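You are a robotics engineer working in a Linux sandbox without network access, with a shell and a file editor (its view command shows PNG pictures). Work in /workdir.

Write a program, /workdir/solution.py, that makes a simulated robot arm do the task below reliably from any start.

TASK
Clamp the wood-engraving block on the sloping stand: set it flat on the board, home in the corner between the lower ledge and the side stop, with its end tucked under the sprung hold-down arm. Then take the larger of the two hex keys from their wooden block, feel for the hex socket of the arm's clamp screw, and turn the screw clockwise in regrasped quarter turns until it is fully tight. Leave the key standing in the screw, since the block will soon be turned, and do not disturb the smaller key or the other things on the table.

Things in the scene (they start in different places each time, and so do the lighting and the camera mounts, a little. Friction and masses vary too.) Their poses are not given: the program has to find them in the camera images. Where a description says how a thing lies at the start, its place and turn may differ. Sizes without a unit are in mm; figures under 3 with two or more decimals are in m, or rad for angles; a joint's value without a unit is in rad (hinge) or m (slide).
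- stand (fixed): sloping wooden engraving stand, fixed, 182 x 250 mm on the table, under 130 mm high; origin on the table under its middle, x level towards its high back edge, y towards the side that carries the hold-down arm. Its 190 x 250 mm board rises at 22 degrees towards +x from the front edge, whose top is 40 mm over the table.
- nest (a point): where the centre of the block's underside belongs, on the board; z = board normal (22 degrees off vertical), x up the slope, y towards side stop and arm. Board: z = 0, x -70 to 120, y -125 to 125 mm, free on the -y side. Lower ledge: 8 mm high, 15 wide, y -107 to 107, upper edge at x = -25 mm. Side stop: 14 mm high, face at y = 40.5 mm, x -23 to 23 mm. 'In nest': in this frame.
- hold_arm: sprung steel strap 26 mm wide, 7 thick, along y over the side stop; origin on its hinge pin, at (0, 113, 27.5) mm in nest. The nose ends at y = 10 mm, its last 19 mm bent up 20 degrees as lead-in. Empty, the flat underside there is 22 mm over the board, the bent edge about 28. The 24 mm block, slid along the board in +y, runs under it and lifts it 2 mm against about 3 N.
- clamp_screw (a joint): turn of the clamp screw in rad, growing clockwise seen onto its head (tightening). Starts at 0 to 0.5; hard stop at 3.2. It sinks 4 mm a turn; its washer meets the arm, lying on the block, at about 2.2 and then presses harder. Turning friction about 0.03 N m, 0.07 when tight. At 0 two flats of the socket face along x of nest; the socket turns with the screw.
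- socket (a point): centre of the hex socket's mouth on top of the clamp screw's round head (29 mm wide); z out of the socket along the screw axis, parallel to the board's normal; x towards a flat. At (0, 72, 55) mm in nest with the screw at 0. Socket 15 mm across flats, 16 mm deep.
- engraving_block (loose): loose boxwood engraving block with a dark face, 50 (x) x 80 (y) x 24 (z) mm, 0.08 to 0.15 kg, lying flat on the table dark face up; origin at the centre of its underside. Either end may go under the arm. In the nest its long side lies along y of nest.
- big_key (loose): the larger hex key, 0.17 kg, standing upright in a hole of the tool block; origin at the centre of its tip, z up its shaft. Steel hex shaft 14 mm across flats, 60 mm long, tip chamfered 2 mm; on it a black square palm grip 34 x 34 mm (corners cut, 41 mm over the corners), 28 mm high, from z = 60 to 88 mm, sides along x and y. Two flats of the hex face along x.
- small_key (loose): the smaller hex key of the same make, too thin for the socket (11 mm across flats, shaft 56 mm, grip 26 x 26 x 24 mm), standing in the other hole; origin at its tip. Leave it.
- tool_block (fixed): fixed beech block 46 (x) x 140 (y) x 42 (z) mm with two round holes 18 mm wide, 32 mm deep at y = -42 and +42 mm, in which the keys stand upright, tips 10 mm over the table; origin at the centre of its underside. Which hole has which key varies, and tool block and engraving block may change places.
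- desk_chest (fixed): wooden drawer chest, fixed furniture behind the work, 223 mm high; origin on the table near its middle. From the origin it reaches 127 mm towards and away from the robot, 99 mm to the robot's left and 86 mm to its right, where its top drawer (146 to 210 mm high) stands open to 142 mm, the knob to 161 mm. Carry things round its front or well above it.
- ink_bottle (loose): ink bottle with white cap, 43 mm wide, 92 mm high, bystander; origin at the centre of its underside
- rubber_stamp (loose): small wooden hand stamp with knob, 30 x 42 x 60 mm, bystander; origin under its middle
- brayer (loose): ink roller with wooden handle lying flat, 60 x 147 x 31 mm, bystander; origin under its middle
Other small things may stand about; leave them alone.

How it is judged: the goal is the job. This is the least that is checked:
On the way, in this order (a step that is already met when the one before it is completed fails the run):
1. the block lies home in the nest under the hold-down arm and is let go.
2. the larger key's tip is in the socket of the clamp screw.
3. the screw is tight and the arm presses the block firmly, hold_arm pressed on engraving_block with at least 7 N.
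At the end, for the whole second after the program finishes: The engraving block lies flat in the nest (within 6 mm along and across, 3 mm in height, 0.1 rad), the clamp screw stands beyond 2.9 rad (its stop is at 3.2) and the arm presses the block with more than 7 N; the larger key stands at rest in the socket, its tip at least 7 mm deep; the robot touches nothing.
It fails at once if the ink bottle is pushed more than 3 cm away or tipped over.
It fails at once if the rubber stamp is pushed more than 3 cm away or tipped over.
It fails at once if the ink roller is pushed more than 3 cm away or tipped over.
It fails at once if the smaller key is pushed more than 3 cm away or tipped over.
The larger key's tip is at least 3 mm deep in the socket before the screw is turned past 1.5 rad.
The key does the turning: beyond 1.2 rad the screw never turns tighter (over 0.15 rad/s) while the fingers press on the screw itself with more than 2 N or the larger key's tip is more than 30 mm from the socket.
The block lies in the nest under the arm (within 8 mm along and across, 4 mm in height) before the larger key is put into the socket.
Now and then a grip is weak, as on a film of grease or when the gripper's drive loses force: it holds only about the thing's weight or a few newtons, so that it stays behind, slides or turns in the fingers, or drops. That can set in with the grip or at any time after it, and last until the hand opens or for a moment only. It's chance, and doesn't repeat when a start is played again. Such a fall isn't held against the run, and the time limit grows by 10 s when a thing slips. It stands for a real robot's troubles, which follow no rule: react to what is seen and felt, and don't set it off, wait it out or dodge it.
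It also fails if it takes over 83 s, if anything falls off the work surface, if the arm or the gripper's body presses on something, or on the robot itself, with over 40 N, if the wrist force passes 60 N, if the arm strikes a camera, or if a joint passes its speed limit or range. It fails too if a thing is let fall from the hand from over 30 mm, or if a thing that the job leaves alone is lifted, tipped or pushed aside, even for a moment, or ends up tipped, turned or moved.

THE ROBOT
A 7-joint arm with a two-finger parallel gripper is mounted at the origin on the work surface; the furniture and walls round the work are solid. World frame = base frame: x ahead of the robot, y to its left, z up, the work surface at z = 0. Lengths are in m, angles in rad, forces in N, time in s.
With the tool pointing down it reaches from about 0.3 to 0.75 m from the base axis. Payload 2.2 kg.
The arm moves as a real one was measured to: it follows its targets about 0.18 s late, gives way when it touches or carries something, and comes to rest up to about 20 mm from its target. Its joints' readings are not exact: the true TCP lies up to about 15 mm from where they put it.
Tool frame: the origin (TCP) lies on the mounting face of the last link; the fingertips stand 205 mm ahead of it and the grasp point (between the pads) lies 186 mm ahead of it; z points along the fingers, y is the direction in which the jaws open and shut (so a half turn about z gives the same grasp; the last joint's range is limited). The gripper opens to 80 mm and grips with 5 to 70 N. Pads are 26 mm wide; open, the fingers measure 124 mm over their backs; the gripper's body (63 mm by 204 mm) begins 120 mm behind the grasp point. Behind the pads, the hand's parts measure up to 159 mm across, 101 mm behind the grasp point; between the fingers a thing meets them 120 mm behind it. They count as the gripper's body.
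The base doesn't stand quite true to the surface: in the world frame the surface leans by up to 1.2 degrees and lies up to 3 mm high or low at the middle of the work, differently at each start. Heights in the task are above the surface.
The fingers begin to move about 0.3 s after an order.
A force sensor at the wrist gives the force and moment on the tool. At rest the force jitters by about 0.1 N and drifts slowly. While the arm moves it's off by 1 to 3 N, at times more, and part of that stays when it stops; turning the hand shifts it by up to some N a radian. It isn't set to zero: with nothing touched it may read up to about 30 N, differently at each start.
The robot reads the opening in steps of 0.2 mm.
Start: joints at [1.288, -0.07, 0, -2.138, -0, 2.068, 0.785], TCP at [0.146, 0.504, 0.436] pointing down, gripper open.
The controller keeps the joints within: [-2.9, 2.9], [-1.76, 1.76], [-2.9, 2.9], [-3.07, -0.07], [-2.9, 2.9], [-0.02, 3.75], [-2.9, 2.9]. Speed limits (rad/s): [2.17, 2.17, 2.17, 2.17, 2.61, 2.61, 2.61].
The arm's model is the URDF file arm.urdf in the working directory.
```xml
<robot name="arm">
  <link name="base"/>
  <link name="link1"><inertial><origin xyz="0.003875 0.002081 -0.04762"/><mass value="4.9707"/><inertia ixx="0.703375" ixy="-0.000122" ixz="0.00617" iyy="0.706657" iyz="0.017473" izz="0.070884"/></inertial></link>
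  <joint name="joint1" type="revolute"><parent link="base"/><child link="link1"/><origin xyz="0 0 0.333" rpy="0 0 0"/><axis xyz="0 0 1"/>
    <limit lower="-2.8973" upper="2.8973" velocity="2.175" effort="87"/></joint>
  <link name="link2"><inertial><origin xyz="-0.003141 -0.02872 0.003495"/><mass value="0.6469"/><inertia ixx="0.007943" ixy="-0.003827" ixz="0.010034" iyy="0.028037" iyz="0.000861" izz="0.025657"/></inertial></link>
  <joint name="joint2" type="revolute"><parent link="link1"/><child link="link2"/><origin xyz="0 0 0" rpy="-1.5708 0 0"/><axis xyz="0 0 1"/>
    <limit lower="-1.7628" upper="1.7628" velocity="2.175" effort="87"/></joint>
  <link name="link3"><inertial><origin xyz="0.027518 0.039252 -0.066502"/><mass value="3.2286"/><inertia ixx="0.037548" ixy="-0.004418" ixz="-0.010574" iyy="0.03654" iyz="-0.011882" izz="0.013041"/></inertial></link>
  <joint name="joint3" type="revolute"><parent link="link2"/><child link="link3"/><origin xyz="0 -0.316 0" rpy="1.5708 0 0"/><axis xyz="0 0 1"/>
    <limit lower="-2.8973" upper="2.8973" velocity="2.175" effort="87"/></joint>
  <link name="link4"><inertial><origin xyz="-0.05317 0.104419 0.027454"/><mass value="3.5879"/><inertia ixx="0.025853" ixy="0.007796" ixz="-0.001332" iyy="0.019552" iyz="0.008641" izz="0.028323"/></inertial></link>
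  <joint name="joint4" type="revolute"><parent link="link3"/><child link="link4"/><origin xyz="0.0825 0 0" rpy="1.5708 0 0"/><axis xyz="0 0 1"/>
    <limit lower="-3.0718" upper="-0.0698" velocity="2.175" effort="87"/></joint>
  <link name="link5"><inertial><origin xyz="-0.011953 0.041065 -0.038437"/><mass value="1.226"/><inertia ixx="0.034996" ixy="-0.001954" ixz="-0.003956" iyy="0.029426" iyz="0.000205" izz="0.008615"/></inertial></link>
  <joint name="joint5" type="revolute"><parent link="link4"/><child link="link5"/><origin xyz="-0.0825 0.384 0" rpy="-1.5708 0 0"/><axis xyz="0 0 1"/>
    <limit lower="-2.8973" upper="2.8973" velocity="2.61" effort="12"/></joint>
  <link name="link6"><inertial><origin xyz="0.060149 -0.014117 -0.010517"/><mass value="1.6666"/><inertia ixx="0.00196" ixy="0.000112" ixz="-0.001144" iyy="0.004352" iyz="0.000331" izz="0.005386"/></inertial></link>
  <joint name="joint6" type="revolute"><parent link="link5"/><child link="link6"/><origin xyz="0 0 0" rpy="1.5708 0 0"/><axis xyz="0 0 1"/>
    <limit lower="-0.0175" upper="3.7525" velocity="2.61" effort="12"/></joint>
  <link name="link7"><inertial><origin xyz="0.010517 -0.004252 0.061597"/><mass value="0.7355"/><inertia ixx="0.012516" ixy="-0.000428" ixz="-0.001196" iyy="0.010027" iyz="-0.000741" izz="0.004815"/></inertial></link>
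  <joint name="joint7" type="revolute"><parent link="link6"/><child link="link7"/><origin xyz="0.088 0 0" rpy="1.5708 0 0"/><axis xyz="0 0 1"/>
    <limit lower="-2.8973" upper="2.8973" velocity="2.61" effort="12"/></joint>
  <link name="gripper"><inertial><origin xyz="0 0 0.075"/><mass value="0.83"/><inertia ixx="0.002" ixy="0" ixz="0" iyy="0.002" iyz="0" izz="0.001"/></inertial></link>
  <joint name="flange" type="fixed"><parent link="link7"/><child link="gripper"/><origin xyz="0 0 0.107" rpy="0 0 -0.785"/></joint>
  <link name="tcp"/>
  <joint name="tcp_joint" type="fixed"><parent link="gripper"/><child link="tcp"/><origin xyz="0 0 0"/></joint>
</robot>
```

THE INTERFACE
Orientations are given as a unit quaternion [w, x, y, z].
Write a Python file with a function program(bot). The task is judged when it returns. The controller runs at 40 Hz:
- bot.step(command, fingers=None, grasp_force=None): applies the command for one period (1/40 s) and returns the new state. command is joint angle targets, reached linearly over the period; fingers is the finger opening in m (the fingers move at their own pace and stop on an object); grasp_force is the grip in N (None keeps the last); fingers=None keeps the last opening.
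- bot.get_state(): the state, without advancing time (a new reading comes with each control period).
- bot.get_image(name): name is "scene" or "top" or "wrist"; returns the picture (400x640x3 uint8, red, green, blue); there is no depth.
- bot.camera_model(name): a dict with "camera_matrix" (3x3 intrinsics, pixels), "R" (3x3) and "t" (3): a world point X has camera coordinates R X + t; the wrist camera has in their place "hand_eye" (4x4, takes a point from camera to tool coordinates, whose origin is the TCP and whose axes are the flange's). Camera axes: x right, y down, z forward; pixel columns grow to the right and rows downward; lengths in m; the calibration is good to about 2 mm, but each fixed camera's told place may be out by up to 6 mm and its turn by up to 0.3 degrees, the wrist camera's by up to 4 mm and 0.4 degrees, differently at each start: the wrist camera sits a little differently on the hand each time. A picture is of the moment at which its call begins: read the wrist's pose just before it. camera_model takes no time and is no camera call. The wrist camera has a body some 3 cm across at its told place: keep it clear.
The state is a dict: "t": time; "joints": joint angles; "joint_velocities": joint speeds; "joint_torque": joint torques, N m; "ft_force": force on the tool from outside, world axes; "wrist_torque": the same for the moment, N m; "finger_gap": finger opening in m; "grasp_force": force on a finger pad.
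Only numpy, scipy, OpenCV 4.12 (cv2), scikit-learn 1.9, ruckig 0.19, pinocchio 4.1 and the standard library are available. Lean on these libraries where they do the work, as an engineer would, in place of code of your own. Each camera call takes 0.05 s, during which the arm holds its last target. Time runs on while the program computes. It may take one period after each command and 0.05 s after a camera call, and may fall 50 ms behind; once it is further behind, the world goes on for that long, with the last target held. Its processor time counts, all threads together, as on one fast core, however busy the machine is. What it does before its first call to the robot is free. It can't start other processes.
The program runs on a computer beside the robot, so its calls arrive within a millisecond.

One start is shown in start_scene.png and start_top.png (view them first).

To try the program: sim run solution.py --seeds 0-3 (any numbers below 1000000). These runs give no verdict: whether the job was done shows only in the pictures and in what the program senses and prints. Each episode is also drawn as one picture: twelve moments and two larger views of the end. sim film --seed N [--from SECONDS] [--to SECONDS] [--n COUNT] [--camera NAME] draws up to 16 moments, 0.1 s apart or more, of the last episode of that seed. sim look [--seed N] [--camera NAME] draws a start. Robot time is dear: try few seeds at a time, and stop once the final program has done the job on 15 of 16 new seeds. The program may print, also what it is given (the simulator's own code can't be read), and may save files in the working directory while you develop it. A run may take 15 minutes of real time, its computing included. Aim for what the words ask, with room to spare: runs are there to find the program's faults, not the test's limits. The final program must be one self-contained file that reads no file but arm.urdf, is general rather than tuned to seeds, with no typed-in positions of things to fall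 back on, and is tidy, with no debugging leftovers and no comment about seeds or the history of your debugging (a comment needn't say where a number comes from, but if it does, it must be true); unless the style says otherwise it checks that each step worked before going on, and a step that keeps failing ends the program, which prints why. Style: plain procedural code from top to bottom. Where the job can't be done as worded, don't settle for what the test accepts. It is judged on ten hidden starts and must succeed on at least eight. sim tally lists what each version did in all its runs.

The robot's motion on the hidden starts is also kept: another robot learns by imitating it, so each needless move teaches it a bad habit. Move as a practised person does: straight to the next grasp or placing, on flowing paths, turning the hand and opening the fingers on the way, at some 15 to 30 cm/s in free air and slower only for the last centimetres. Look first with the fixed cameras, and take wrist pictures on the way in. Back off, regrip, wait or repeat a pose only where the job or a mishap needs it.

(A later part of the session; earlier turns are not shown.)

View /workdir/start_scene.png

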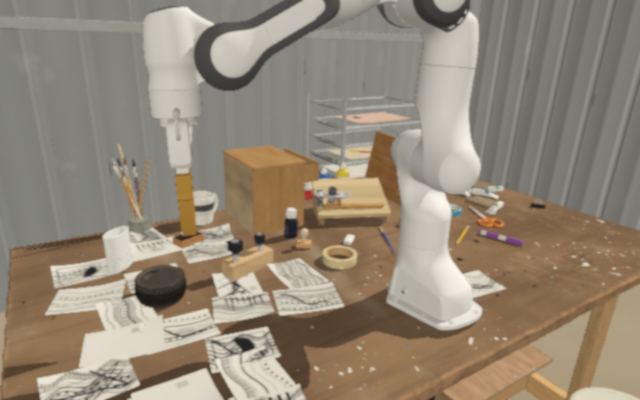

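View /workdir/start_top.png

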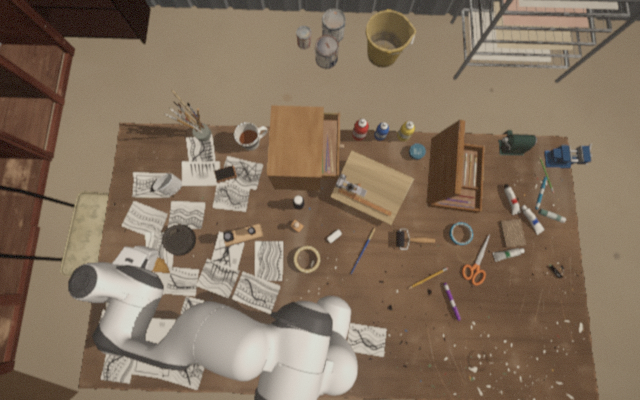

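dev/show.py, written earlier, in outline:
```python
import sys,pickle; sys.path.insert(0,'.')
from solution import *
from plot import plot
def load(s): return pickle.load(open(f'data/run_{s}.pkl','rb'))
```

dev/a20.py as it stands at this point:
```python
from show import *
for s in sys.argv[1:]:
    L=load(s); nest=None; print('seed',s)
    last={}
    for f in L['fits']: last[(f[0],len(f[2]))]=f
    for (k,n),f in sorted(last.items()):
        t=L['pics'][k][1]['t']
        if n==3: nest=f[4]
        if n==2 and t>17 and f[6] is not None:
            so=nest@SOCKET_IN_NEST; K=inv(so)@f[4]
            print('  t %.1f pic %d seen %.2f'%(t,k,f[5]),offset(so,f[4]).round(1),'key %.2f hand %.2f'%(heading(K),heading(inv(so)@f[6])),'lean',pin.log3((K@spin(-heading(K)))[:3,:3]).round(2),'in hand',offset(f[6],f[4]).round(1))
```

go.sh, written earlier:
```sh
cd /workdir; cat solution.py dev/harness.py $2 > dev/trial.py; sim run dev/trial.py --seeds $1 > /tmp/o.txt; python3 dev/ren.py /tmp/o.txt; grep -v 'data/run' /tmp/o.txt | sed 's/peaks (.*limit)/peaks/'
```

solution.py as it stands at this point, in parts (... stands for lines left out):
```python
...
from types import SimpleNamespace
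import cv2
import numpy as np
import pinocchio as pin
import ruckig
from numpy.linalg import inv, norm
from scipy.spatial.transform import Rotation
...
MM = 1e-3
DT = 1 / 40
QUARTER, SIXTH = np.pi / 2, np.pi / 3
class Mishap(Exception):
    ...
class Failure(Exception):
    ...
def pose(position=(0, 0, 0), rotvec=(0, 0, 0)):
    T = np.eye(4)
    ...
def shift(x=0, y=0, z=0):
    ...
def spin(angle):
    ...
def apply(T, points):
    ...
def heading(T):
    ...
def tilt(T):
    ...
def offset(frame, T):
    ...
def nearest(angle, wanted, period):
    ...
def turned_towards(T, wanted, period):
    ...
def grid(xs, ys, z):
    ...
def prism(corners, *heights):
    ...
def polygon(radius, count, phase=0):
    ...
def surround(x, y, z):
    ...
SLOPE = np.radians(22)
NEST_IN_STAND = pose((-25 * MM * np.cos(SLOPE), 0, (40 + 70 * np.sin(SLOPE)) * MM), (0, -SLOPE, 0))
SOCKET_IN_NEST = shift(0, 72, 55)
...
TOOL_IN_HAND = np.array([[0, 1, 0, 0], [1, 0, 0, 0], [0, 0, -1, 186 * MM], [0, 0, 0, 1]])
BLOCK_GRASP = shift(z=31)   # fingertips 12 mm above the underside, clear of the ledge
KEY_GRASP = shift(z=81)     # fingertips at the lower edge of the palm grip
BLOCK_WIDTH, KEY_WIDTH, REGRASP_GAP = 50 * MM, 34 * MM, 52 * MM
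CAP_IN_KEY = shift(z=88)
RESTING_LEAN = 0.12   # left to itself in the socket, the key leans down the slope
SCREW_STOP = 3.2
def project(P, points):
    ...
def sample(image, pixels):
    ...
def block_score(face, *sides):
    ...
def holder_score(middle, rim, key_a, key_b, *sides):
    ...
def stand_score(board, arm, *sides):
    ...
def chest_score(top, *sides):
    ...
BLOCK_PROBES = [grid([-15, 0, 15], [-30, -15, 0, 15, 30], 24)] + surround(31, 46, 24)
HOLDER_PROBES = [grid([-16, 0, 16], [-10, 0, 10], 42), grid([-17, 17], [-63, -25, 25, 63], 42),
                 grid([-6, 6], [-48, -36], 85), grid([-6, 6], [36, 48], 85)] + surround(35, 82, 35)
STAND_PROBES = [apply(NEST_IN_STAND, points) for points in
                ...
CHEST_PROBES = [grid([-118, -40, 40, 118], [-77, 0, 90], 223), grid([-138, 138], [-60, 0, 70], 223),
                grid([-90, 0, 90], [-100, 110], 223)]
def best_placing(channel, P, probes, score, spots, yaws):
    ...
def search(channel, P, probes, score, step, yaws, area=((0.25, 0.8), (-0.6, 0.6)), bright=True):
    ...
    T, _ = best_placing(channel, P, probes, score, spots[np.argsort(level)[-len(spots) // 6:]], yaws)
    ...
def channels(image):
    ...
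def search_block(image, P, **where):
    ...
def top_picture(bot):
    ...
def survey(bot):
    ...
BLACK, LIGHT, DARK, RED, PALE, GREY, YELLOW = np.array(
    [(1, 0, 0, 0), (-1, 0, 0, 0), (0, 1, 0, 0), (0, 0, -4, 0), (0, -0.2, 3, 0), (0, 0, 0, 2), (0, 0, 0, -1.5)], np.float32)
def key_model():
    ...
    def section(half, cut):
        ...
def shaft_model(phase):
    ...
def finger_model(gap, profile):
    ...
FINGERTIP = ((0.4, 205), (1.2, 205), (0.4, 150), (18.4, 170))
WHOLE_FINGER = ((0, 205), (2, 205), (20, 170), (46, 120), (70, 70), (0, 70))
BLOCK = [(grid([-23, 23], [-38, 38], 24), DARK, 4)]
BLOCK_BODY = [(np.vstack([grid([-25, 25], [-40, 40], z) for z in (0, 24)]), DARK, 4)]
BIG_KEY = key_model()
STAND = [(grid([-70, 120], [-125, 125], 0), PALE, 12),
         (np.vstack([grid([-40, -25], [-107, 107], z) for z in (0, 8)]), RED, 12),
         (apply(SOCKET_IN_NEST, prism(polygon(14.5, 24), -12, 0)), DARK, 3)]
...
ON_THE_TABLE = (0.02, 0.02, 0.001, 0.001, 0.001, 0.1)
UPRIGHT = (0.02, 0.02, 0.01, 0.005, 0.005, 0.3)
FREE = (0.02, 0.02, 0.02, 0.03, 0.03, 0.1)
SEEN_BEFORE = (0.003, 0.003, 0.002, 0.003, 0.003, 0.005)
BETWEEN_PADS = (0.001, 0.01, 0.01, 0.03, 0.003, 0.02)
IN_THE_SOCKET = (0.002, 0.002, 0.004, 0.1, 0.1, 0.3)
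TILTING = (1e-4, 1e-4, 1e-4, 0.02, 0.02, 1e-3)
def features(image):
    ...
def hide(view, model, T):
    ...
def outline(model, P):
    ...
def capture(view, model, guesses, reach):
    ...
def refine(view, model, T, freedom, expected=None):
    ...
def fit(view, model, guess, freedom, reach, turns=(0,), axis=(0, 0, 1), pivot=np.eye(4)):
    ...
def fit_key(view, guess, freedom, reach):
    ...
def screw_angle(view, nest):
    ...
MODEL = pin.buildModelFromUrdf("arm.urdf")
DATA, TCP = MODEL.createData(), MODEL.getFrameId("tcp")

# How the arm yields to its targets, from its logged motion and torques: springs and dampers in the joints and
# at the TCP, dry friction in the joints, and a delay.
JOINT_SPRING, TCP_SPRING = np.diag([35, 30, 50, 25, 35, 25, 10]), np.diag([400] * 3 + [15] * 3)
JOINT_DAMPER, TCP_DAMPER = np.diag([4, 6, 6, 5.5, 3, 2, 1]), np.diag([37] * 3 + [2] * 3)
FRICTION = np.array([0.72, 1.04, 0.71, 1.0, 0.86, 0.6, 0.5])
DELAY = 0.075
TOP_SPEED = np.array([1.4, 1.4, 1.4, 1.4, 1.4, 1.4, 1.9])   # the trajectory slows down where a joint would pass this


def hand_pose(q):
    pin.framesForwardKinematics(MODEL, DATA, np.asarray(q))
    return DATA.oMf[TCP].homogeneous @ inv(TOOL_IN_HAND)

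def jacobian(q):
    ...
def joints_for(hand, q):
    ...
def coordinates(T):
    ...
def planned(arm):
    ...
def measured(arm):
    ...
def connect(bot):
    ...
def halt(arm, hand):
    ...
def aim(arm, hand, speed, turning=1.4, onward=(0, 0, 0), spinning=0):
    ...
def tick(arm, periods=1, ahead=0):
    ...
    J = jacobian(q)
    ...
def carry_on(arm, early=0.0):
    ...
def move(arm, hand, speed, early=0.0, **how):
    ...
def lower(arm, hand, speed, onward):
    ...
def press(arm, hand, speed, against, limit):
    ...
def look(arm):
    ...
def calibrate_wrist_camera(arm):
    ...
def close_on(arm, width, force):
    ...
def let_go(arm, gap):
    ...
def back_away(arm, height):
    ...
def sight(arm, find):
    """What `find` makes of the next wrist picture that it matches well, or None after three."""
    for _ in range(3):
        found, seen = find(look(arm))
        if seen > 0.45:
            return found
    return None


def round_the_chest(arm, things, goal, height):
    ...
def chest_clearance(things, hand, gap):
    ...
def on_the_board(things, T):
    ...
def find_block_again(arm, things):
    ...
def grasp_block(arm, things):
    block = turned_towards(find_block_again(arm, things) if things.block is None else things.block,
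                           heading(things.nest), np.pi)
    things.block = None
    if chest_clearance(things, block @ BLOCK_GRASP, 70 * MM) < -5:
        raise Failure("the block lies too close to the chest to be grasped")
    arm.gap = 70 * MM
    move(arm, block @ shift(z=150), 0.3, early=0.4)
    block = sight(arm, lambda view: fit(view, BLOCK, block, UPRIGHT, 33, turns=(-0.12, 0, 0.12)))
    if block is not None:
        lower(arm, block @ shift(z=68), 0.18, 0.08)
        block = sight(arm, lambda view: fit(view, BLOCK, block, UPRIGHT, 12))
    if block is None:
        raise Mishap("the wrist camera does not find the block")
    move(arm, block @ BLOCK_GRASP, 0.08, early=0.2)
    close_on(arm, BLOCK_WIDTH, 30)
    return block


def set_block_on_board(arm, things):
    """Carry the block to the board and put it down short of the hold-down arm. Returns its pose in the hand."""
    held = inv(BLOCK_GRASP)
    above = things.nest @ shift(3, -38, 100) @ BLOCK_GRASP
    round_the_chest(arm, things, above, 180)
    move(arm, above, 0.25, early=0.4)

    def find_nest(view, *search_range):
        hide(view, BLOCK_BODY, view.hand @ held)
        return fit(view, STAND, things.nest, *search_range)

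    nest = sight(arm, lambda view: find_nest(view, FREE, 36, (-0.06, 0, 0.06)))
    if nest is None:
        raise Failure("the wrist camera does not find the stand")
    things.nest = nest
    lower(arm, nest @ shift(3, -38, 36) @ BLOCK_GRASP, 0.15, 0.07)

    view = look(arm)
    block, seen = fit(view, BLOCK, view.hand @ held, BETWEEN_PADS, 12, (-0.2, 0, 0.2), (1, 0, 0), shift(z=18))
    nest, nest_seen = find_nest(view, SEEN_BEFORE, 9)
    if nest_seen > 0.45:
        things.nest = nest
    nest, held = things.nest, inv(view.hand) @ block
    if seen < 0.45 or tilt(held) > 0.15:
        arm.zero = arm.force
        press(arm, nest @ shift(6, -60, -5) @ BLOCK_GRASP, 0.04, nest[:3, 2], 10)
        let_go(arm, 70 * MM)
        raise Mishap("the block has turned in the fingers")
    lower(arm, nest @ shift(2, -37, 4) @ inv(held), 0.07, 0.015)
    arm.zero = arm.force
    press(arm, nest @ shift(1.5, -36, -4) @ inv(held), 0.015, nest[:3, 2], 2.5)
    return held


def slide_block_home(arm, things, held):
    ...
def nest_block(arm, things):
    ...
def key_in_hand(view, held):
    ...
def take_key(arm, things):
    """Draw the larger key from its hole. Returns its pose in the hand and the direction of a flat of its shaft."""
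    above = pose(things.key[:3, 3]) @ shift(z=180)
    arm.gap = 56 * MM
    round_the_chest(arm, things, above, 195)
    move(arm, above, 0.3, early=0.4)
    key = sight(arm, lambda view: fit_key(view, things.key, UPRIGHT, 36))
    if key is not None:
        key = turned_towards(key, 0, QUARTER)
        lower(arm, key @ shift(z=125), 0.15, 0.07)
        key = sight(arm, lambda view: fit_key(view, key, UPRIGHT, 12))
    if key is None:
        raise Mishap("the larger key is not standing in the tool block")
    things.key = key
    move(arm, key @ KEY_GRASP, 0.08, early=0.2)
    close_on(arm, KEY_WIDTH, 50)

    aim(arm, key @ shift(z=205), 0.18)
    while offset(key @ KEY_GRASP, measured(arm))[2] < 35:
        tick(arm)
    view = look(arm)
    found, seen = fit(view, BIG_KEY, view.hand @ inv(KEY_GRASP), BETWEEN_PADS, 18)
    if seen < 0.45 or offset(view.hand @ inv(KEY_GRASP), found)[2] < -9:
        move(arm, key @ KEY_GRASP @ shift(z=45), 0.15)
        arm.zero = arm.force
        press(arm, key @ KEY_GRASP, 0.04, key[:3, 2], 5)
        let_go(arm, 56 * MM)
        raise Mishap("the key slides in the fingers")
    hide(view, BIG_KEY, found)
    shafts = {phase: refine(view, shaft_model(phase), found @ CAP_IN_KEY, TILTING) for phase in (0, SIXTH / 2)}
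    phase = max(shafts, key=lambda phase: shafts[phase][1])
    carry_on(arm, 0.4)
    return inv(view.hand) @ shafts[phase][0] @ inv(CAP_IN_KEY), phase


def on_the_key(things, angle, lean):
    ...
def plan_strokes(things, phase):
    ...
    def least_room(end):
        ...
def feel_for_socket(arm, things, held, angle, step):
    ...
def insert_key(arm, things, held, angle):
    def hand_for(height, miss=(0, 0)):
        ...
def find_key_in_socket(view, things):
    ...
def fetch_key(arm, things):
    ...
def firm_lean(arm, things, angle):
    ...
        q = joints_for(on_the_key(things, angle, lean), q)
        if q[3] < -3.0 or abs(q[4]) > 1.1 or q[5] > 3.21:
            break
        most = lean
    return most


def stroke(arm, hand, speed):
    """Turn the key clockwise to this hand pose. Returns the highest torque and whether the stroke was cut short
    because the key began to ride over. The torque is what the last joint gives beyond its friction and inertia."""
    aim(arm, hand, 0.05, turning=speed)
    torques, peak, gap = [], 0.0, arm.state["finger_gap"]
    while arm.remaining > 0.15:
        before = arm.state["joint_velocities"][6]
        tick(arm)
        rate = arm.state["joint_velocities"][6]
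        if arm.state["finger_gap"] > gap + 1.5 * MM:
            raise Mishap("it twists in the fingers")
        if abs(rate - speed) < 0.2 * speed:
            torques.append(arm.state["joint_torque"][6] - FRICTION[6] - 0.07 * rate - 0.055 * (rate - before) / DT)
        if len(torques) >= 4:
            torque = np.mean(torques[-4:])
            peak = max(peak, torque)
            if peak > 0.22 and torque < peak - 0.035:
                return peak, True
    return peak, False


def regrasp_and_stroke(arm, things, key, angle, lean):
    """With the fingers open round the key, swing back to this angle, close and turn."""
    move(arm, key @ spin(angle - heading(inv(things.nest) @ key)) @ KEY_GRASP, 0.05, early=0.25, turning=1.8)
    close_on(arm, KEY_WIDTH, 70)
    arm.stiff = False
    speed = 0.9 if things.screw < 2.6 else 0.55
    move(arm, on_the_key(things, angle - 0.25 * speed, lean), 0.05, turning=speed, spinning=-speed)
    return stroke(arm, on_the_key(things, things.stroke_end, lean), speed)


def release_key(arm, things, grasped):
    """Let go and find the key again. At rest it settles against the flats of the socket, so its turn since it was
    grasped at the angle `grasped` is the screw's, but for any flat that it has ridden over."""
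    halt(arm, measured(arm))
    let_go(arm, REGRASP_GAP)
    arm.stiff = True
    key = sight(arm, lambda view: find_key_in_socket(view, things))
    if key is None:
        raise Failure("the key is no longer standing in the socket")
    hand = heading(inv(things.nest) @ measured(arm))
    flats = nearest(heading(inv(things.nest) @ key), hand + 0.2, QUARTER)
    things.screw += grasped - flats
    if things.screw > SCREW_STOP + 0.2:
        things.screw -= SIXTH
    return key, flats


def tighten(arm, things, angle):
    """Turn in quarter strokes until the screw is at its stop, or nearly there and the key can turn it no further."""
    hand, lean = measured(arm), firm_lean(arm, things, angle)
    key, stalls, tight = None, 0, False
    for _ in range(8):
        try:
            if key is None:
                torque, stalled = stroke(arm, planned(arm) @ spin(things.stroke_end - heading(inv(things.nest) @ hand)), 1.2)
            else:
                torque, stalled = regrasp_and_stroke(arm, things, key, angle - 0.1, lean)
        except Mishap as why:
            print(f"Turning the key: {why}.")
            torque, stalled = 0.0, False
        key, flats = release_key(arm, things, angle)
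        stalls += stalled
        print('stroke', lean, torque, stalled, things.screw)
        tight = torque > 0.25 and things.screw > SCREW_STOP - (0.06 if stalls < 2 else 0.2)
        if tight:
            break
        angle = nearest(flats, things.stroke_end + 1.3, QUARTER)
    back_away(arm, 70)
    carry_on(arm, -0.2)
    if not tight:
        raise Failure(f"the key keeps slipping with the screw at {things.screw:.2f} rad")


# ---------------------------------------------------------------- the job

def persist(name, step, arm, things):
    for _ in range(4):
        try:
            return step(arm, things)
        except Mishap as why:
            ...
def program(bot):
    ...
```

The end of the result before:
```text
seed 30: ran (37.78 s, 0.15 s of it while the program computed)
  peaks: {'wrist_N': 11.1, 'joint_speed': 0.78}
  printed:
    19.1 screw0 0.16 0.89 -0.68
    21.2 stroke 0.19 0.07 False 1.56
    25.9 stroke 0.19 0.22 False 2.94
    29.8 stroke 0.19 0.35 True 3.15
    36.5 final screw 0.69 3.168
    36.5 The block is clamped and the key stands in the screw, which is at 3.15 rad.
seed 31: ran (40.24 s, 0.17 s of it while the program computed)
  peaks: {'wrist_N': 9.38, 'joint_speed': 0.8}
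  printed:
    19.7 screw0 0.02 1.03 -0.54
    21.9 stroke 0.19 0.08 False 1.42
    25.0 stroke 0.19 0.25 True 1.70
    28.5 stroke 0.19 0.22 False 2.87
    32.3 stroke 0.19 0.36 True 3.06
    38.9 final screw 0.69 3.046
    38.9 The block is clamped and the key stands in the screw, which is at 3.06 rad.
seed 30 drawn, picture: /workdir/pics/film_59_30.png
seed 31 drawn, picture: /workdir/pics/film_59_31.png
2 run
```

```bash
cd /workdir && cat > dev/a24.py <<'E'
from show import *
rows=[]
for s in sys.argv[1:]:
    L=load(s); S=[x for x in L['steps'] if 18<x[1]['t']<36]; g=lambda k:np.array([x[1][k] for x in S]); t=g('t'); T=np.arange(18,36,.025)
    I=lambda y:np.stack([np.interp(T,t,c) for c in np.reshape(y,(len(t),-1)).T],1)
    H=np.array([hand_pose(q) for q in g('joints')]); F=np.einsum('nji,nj->ni',H[:,:3,:3],g('ft_force')-g('ft_force')[0]); v=g('joint_velocities')[:,6]
    l=g('joint_torque')[:,6]-.5-.07*v-.055*np.r_[0,np.diff(v)]/DT
    rows+=[(s+' load, v7, v5',I(np.c_[np.where(v>.1,l,0).clip(-.2,.6)*3,v.clip(-.5,2),g('joint_velocities')[:,4]])),('F, gap',I(np.c_[F,np.clip(g('finger_gap')*1e3-32,-5,8),g('grasp_force')/10]))]
plot(T,rows,H=260)
E
python3 dev/a24.py 30 31
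```

View /workdir/pics/p.png

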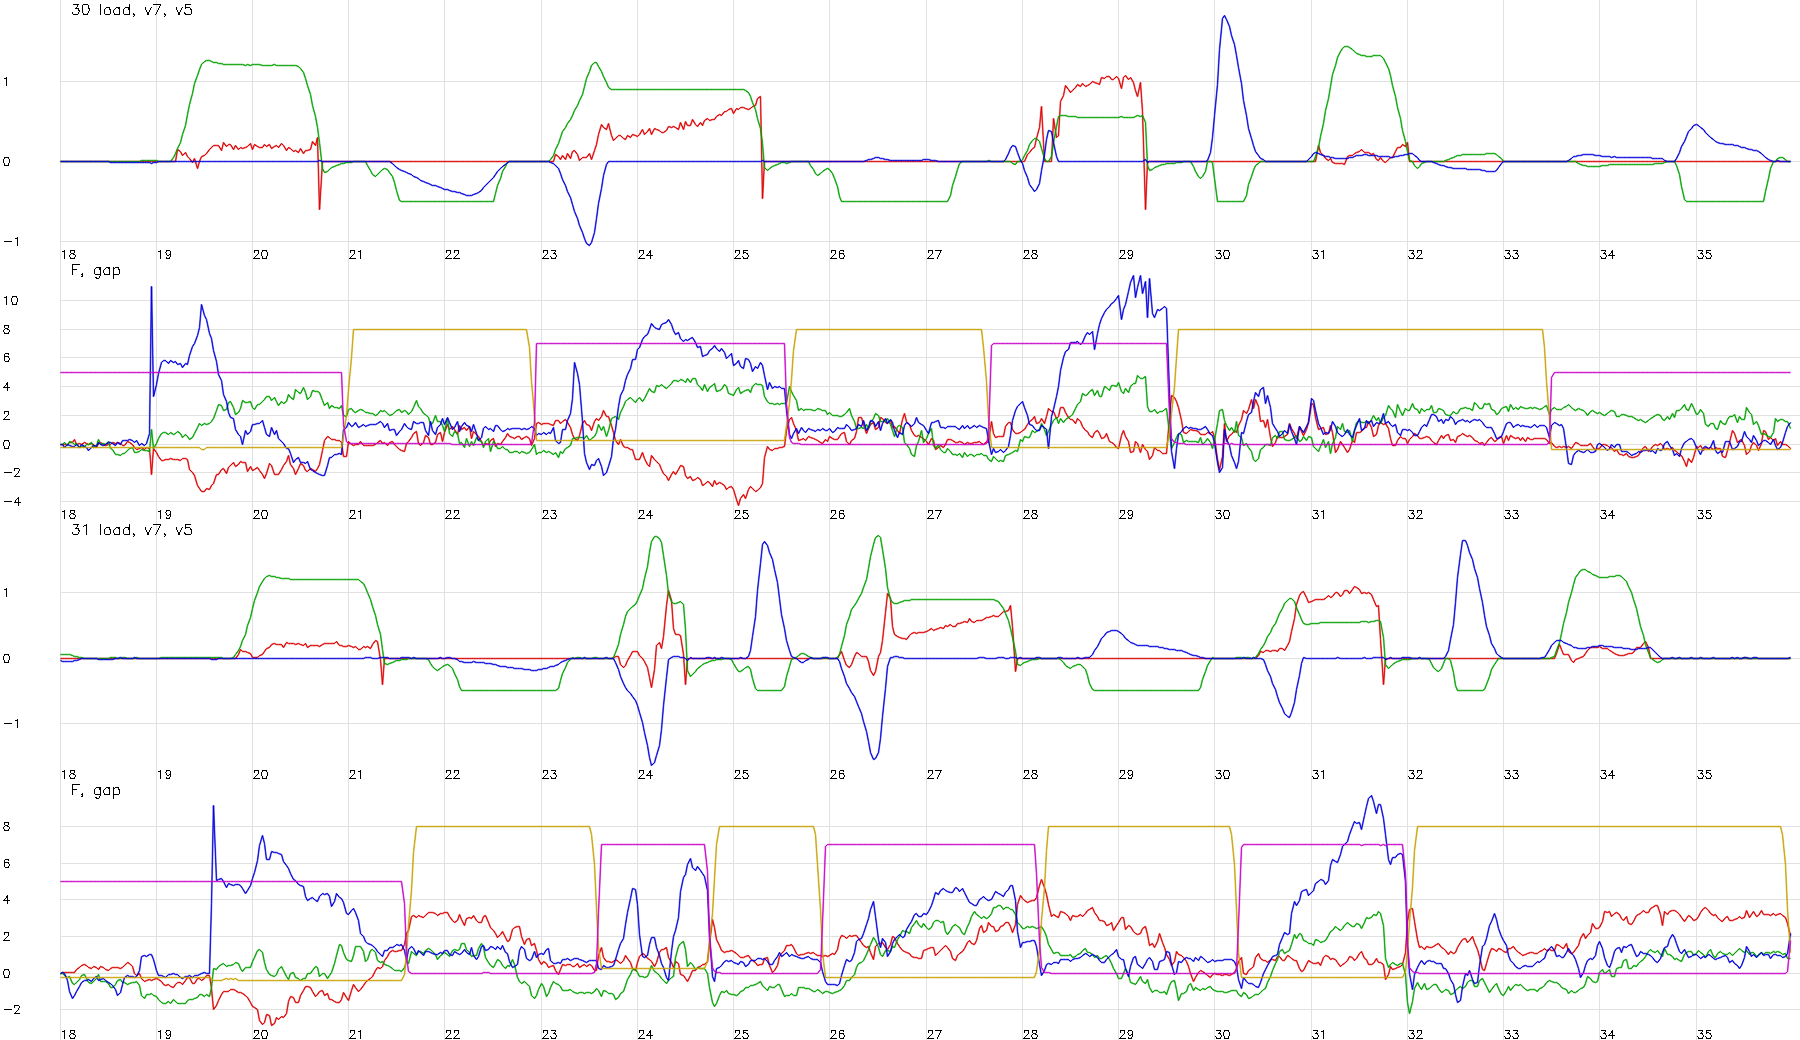

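```bash
cd /workdir && python3 - <<'E'
s=open('solution.py').read()
s=s.replace("TOP_SPEED = np.array([1.4, 1.4, 1.4, 1.4, 1.4, 1.4, 1.9])","TOP_SPEED = np.array([1.4, 1.4, 1.4, 1.4, 1.1, 1.4, 1.9])")
a=s.index("def stroke(arm"); b=s.index("# ---------------------------------------------------------------- the job")
s=s[:a]+'''def stroke(arm, hand, speed):
    """Turn the key clockwise to this hand pose. Returns the highest torque and whether the stroke was cut short
    because the key began to ride over. The torque is what the last joint gives beyond its friction and inertia."""
    aim(arm, hand, 0.05, turning=speed)
    torques, peak, gap = [], 0.0, arm.state["finger_gap"]
    while arm.remaining > 0.15:
        before = arm.state["joint_velocities"][6]
        tick(arm)
        rate = arm.state["joint_velocities"][6]
        if arm.state["finger_gap"] > gap + 1.5 * MM:
            raise Mishap("it twists in the fingers")
        if max(abs(rate - speed), abs(before - speed)) < 0.1 * speed:
            torques.append(arm.state["joint_torque"][6] - FRICTION[6] - 0.07 * rate - 0.055 * (rate - before) / DT)
        if len(torques) >= 5:
            torque = np.mean(torques[-4:])
            peak = max(peak, torque)
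            if peak > 0.22 and torque < peak - 0.035:
                halt(arm, measured(arm))
                return peak, True
    return peak, False


def regrasp_and_stroke(arm, things, key, angle):
    """With the fingers open round the key, swing back to this angle, close and turn: briskly while the screw is
    loose, slowly and with the key canted once its washer bears."""
    move(arm, key @ spin(angle - heading(inv(things.nest) @ key)) @ KEY_GRASP, 0.05, early=0.25, turning=1.8)
    close_on(arm, KEY_WIDTH, 70)
    arm.stiff = False
    speed, lean = (1.0, RESTING_LEAN + 0.02) if things.screw < 2.2 else (0.6, firm_lean(arm, things, angle))
    move(arm, on_the_key(things, angle - 0.25 * speed, lean), 0.05, turning=speed, spinning=-speed)
    return stroke(arm, on_the_key(things, things.stroke_end, lean), speed)


def release_key(arm, things, grasped):
    """Let go and find the key again. At rest it settles against the flats of the socket, so its turn since it was
    grasped at the angle `grasped` is the screw's, but for any flat that it has ridden over."""
    let_go(arm, REGRASP_GAP)
    halt(arm, measured(arm))
    arm.stiff = True
    key = sight(arm, lambda view: find_key_in_socket(view, things))
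    if key is None:
        raise Failure("the key is no longer standing in the socket")
    hand = heading(inv(things.nest) @ measured(arm))
    flats = nearest(heading(inv(things.nest) @ key), hand + 0.2, QUARTER)
    things.screw += grasped - flats
    if things.screw > SCREW_STOP + 0.2:
        things.screw -= SIXTH
    return key, flats


def tighten(arm, things, angle):
    """Turn in quarter strokes until the screw is at its stop, or nearly there and the key can turn it no further."""
    first = planned(arm) @ spin(things.stroke_end - heading(inv(things.nest) @ planned(arm)))
    key, stalls, tight = None, 0, False
    for _ in range(8):
        try:
            torque, stalled = stroke(arm, first, 1.2) if key is None else regrasp_and_stroke(arm, things, key, angle - 0.1)
        except Mishap as why:
            print(f"Turning the key: {why}.")
            halt(arm, measured(arm))
            torque, stalled = 0.0, False
        key, flats = release_key(arm, things, angle)
        stalls += stalled
        print('stroke', torque, stalled, things.screw)
        tight = torque > 0.25 and things.screw > SCREW_STOP - (0.06 if stalls < 2 else 0.2)
        if tight:
            break
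        angle = nearest(flats, things.stroke_end + 1.3, QUARTER)
    back_away(arm, 70)
    carry_on(arm, -0.2)
    if not tight:
        raise Failure(f"the key keeps slipping with the screw at {things.screw:.2f} rad")


'''+s[b:]
open('solution.py','w').write(s)
E
bash dev/go.sh 19,21,35,39 2>&1 | head -60
```

```text
seed 19: ran (7.03 s, 0.16 s of it while the program computed)
  peaks: {'wrist_N': 2.89, 'joint_speed': 0.72}
  printed:
    5.7 Stopped: the wrist camera does not find the stand.
seed 21: ran (31.72 s, 0.17 s of it while the program computed)
  peaks: {'wrist_N': 13.18, 'joint_speed': 0.71}
  printed:
    21.2 stroke 0.07 False 1.52
    25.5 stroke 0.20 False 2.84
    29.5 stroke 0.38 True 3.20
    30.4 The block is clamped and the key stands in the screw, which is at 3.20 rad.
seed 35: ran (35.43 s, 0.15 s of it while the program computed)
  peaks: {'wrist_N': 7.91, 'joint_speed': 0.74}
  printed:
    21.5 stroke 0.08 False 1.60
    25.8 stroke 0.23 False 2.89
    30.1 stroke 0.37 True 3.14
    33.0 stroke 0.38 True 3.19
    34.1 The block is clamped and the key stands in the screw, which is at 3.19 rad.
seed 39: ran (34.93 s, 0.15 s of it while the program computed)
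  peaks: {'wrist_N': 8.66, 'joint_speed': 0.75}
  printed:
    3.4 Nesting the block: it slipped out of the fingers.
    23.8 stroke 0.05 False 0.94
    28.1 stroke 0.10 False 2.48
    32.6 stroke 0.35 True 3.31
    33.6 The block is clamped and the key stands in the screw, which is at 3.31 rad.
seed 19 drawn, picture: /workdir/pics/film_63_19.png
seed 21 drawn, picture: /workdir/pics/film_63_21.png
seed 35 drawn, picture: /workdir/pics/film_63_35.png
seed 39 drawn, picture: /workdir/pics/film_63_39.png
4 run
```

```bash
cd /workdir && python3 dev/a20.py 39; python3 - <<'E'
import sys; sys.path.insert(0,'dev')
from show import *
L=load(19)
for f in L['fits']: print(f[0],len(f[2]),round(f[5],2),offset(f[3],f[4]).round(1))
E
python3 dev/show.py 19 0 8 full
```

View /workdir/pics/t.png

```text
seed 39
  t 17.5 pic 12 seen 0.92 [-224.8  517.9   35.2] key 0.90 hand 0.91 lean [-0.01  0.4  -0.04] in hand [ -0.5   1.9 -79.9]
  t 23.7 pic 16 seen 0.91 [ -0.6   0.4 -15.6] key -0.94 hand -1.14 lean [ 0.   -0.11  0.  ] in hand [  2.5   2.  -79.3]
  t 28.1 pic 17 seen 0.88 [ -1.7   2.3 -16.5] key -0.91 hand -1.14 lean [ 0.   -0.13  0.  ] in hand [ -0.2   1.4 -80.9]
  t 32.6 pic 18 seen 0.76 [ -2.1   1.4 -16. ] key -0.17 hand -0.45 lean [-0.01 -0.09  0.  ] in hand [ -0.7  -1.8 -81.5]
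0 3 0.73 [-0.6  0.4  0.2]
1 2 0.56 [-0.8  0.2  0.8]
2 1 0.9 [ -0.4  -9.8 -16.3]
3 1 0.97 [-0.9 10.3 16.6]
4 3 0.39 [ 4.1  2.3 -2.7]
5 3 0.42 [ 1.1  3.1 -0.9]
6 3 0.34 [-0.1  2.3 -2.3]
```

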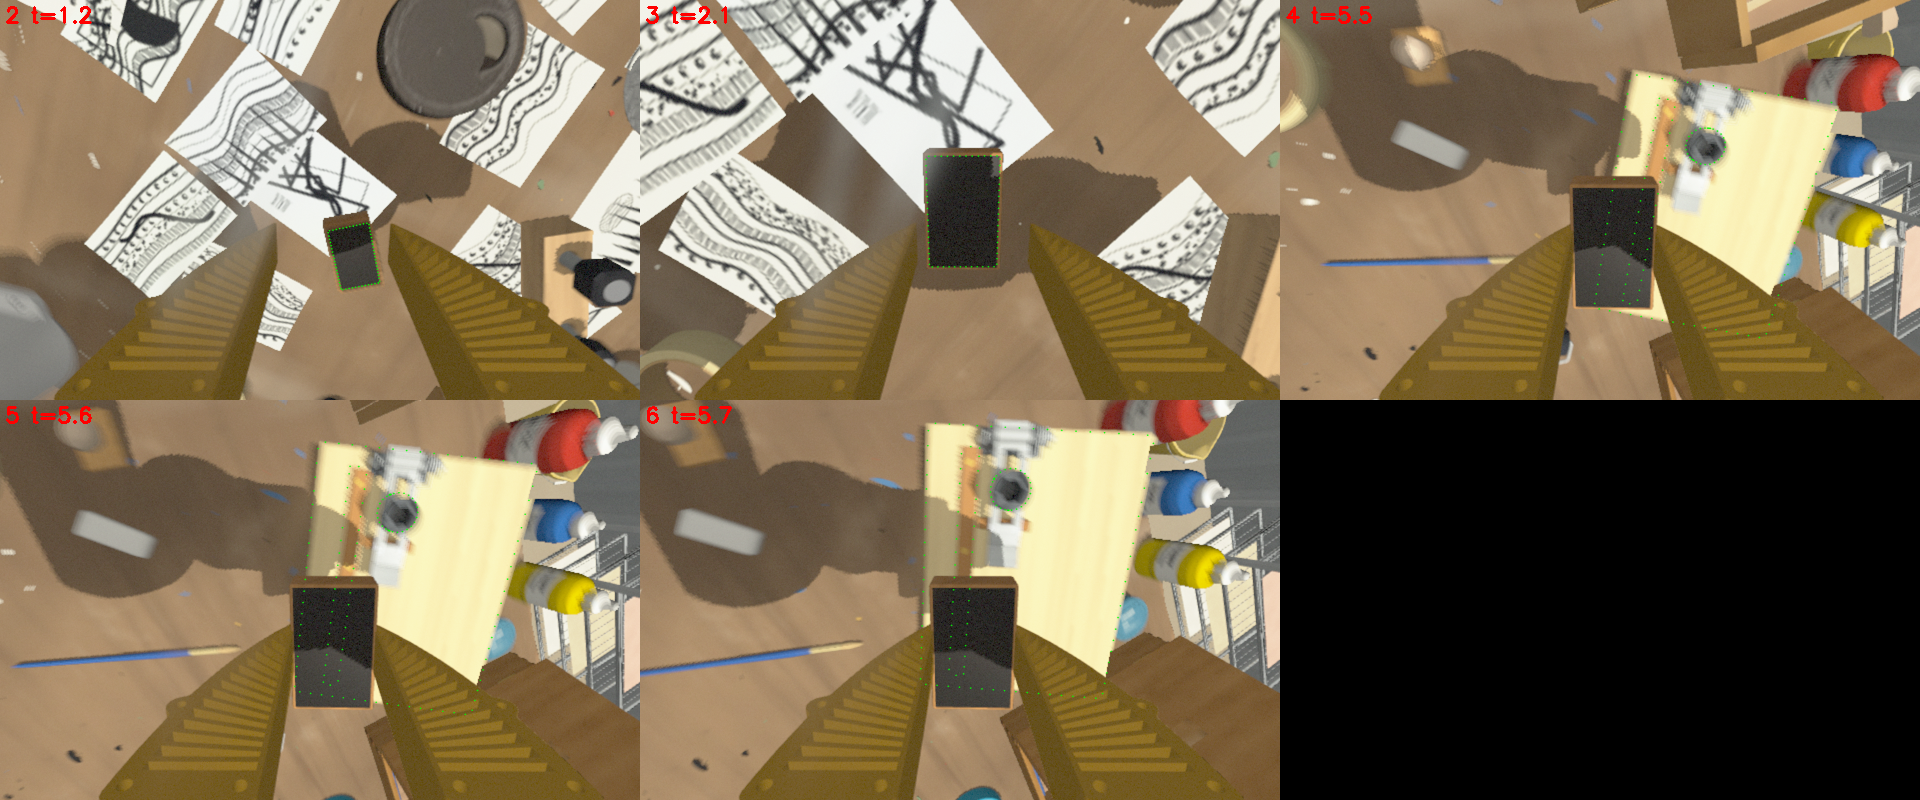

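```bash
cd /workdir && python3 - <<'E'
s=open('solution.py').read()
s=s.replace('''    """What `find` makes of the next wrist picture that it matches well, or None after three."""
    for _ in range(3):
        found, seen''','''    """What `find` makes of a wrist picture, or None. A poor match may be blur: look again as the move ends."""
    for early in (np.inf, 0.05, -0.2):
        carry_on(arm, early)
        found, seen''')
s=s.replace("move(arm, block @ shift(z=150), 0.3, early=0.4)","move(arm, block @ shift(z=150), 0.3, early=0.33)")
s=s.replace("lower(arm, block @ shift(z=68), 0.18, 0.08)","lower(arm, block @ shift(z=74), 0.18, 0.08)")
s=s.replace("move(arm, above, 0.25, early=0.4)","move(arm, above, 0.25, early=0.3)")
s=s.replace("move(arm, above, 0.3, early=0.4)","move(arm, above, 0.3, early=0.33)")
s=s.replace("lower(arm, key @ shift(z=125), 0.15, 0.07)","lower(arm, key @ shift(z=130), 0.15, 0.07)")
s=s.replace("SCREW_STOP + 0.2:","SCREW_STOP + SIXTH / 2:")
open('solution.py','w').write(s)
E
python3 dev/show.py 39 0 12 full; sed -i 's/^def print/_L["fitlog"]=1\ndef print/' dev/harness.py;  cat > dev/a25.py <<'E'
from show import *
for s in sys.argv[1:]:
    L=load(s); last={}
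    for f in L['fits']: last[(f[0],len(f[2]),len(f[2][0][0]))]=f
    nm=lambda k:{(3,4):'St',(1,4):'Bl',(2,32):'K',(1,24):'cap',(1,12):'sh'}.get(k[1:],'f')
    S=L['steps']; gf=np.array([x[1]['grasp_force'] for x in S]); t=np.array([x[1]['t'] for x in S]); cmd=np.array([x[2] if x[2] is not None else 1 for x in S])
    weak=[round(t[i],1) for i in range(1,len(S)) if cmd[i]==0 and cmd[i-1]==0 and gf[i]<.7*gf[i-1] and gf[i-1]>8]
    print(s,' '.join('%s%.0f'%(nm(k),100*f[5]) for k,f in sorted(last.items()) if not(nm(k)=='cap' and (k[0],2,32) in last)),'weak',weak)
E
python3 dev/a25.py 12 13 14 19 21 26 30 31 35 39
```

View /workdir/pics/p.png

```text
12 St71 f63 Bl90 Bl90 St74 Bl95 St73 Bl88 St72 K90 K92 sh62 K89 cap97 St70 cap98 St68 cap98 K91 K88 K90 weak []
13 St65 f57 Bl94 Bl88 St67 Bl89 St70 Bl82 St63 K93 K90 sh71 K94 cap83 St70 cap60 St59 cap79 K83 K84 K72 K67 K65 weak [np.float64(28.8), np.float64(28.9)]
14 St67 f51 Bl95 Bl96 St70 Bl95 St77 Bl83 St74 K80 K77 sh65 K70 K33 St75 K55 St73 K54 K76 K52 K80 K71 K62 K33 K34 K29 weak [np.float64(42.8), np.float64(42.8), np.float64(42.8)]
19 St73 f56 Bl90 Bl97 St39 St42 St34 weak []
21 St68 f63 Bl95 Bl96 St70 Bl97 St70 Bl88 St71 K95 K92 sh59 K91 cap95 St65 cap100 St69 cap98 K87 K86 K88 weak []
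26 St65 f68 Bl93 Bl94 St43 St41 St52 Bl98 St63 Bl75 St57 K38 K49 K92 sh60 K94 cap99 St53 cap99 St68 cap99 K88 K83 K86 K83 weak []
30 St75 f64 Bl97 Bl93 St42 St46 Bl99 St71 Bl88 St58 K50 K89 sh57 K92 cap99 St70 cap98 St71 cap99 K87 K80 K85 K91 St69 weak []
31 St65 f61 Bl88 Bl89 St70 Bl95 St62 Bl87 St64 K90 K88 sh62 K79 cap94 St80 cap98 St68 cap99 K89 K87 K88 K82 K87 St69 weak []
35 St72 f63 Bl97 Bl98 St80 Bl96 St74 Bl88 St74 K94 K89 sh60 K92 cap99 St74 cap99 St75 cap97 K85 K87 K90 K89 weak []
39 St77 f64 Bl92 Bl92 Bl0 Bl97 Bl98 St77 Bl93 St77 Bl88 St75 K93 K89 sh54 K92 cap99 St75 cap99 St74 cap99 K91 K88 K76 weak [np.float64(3.1), np.float64(3.2), np.float64(8.4)]
```

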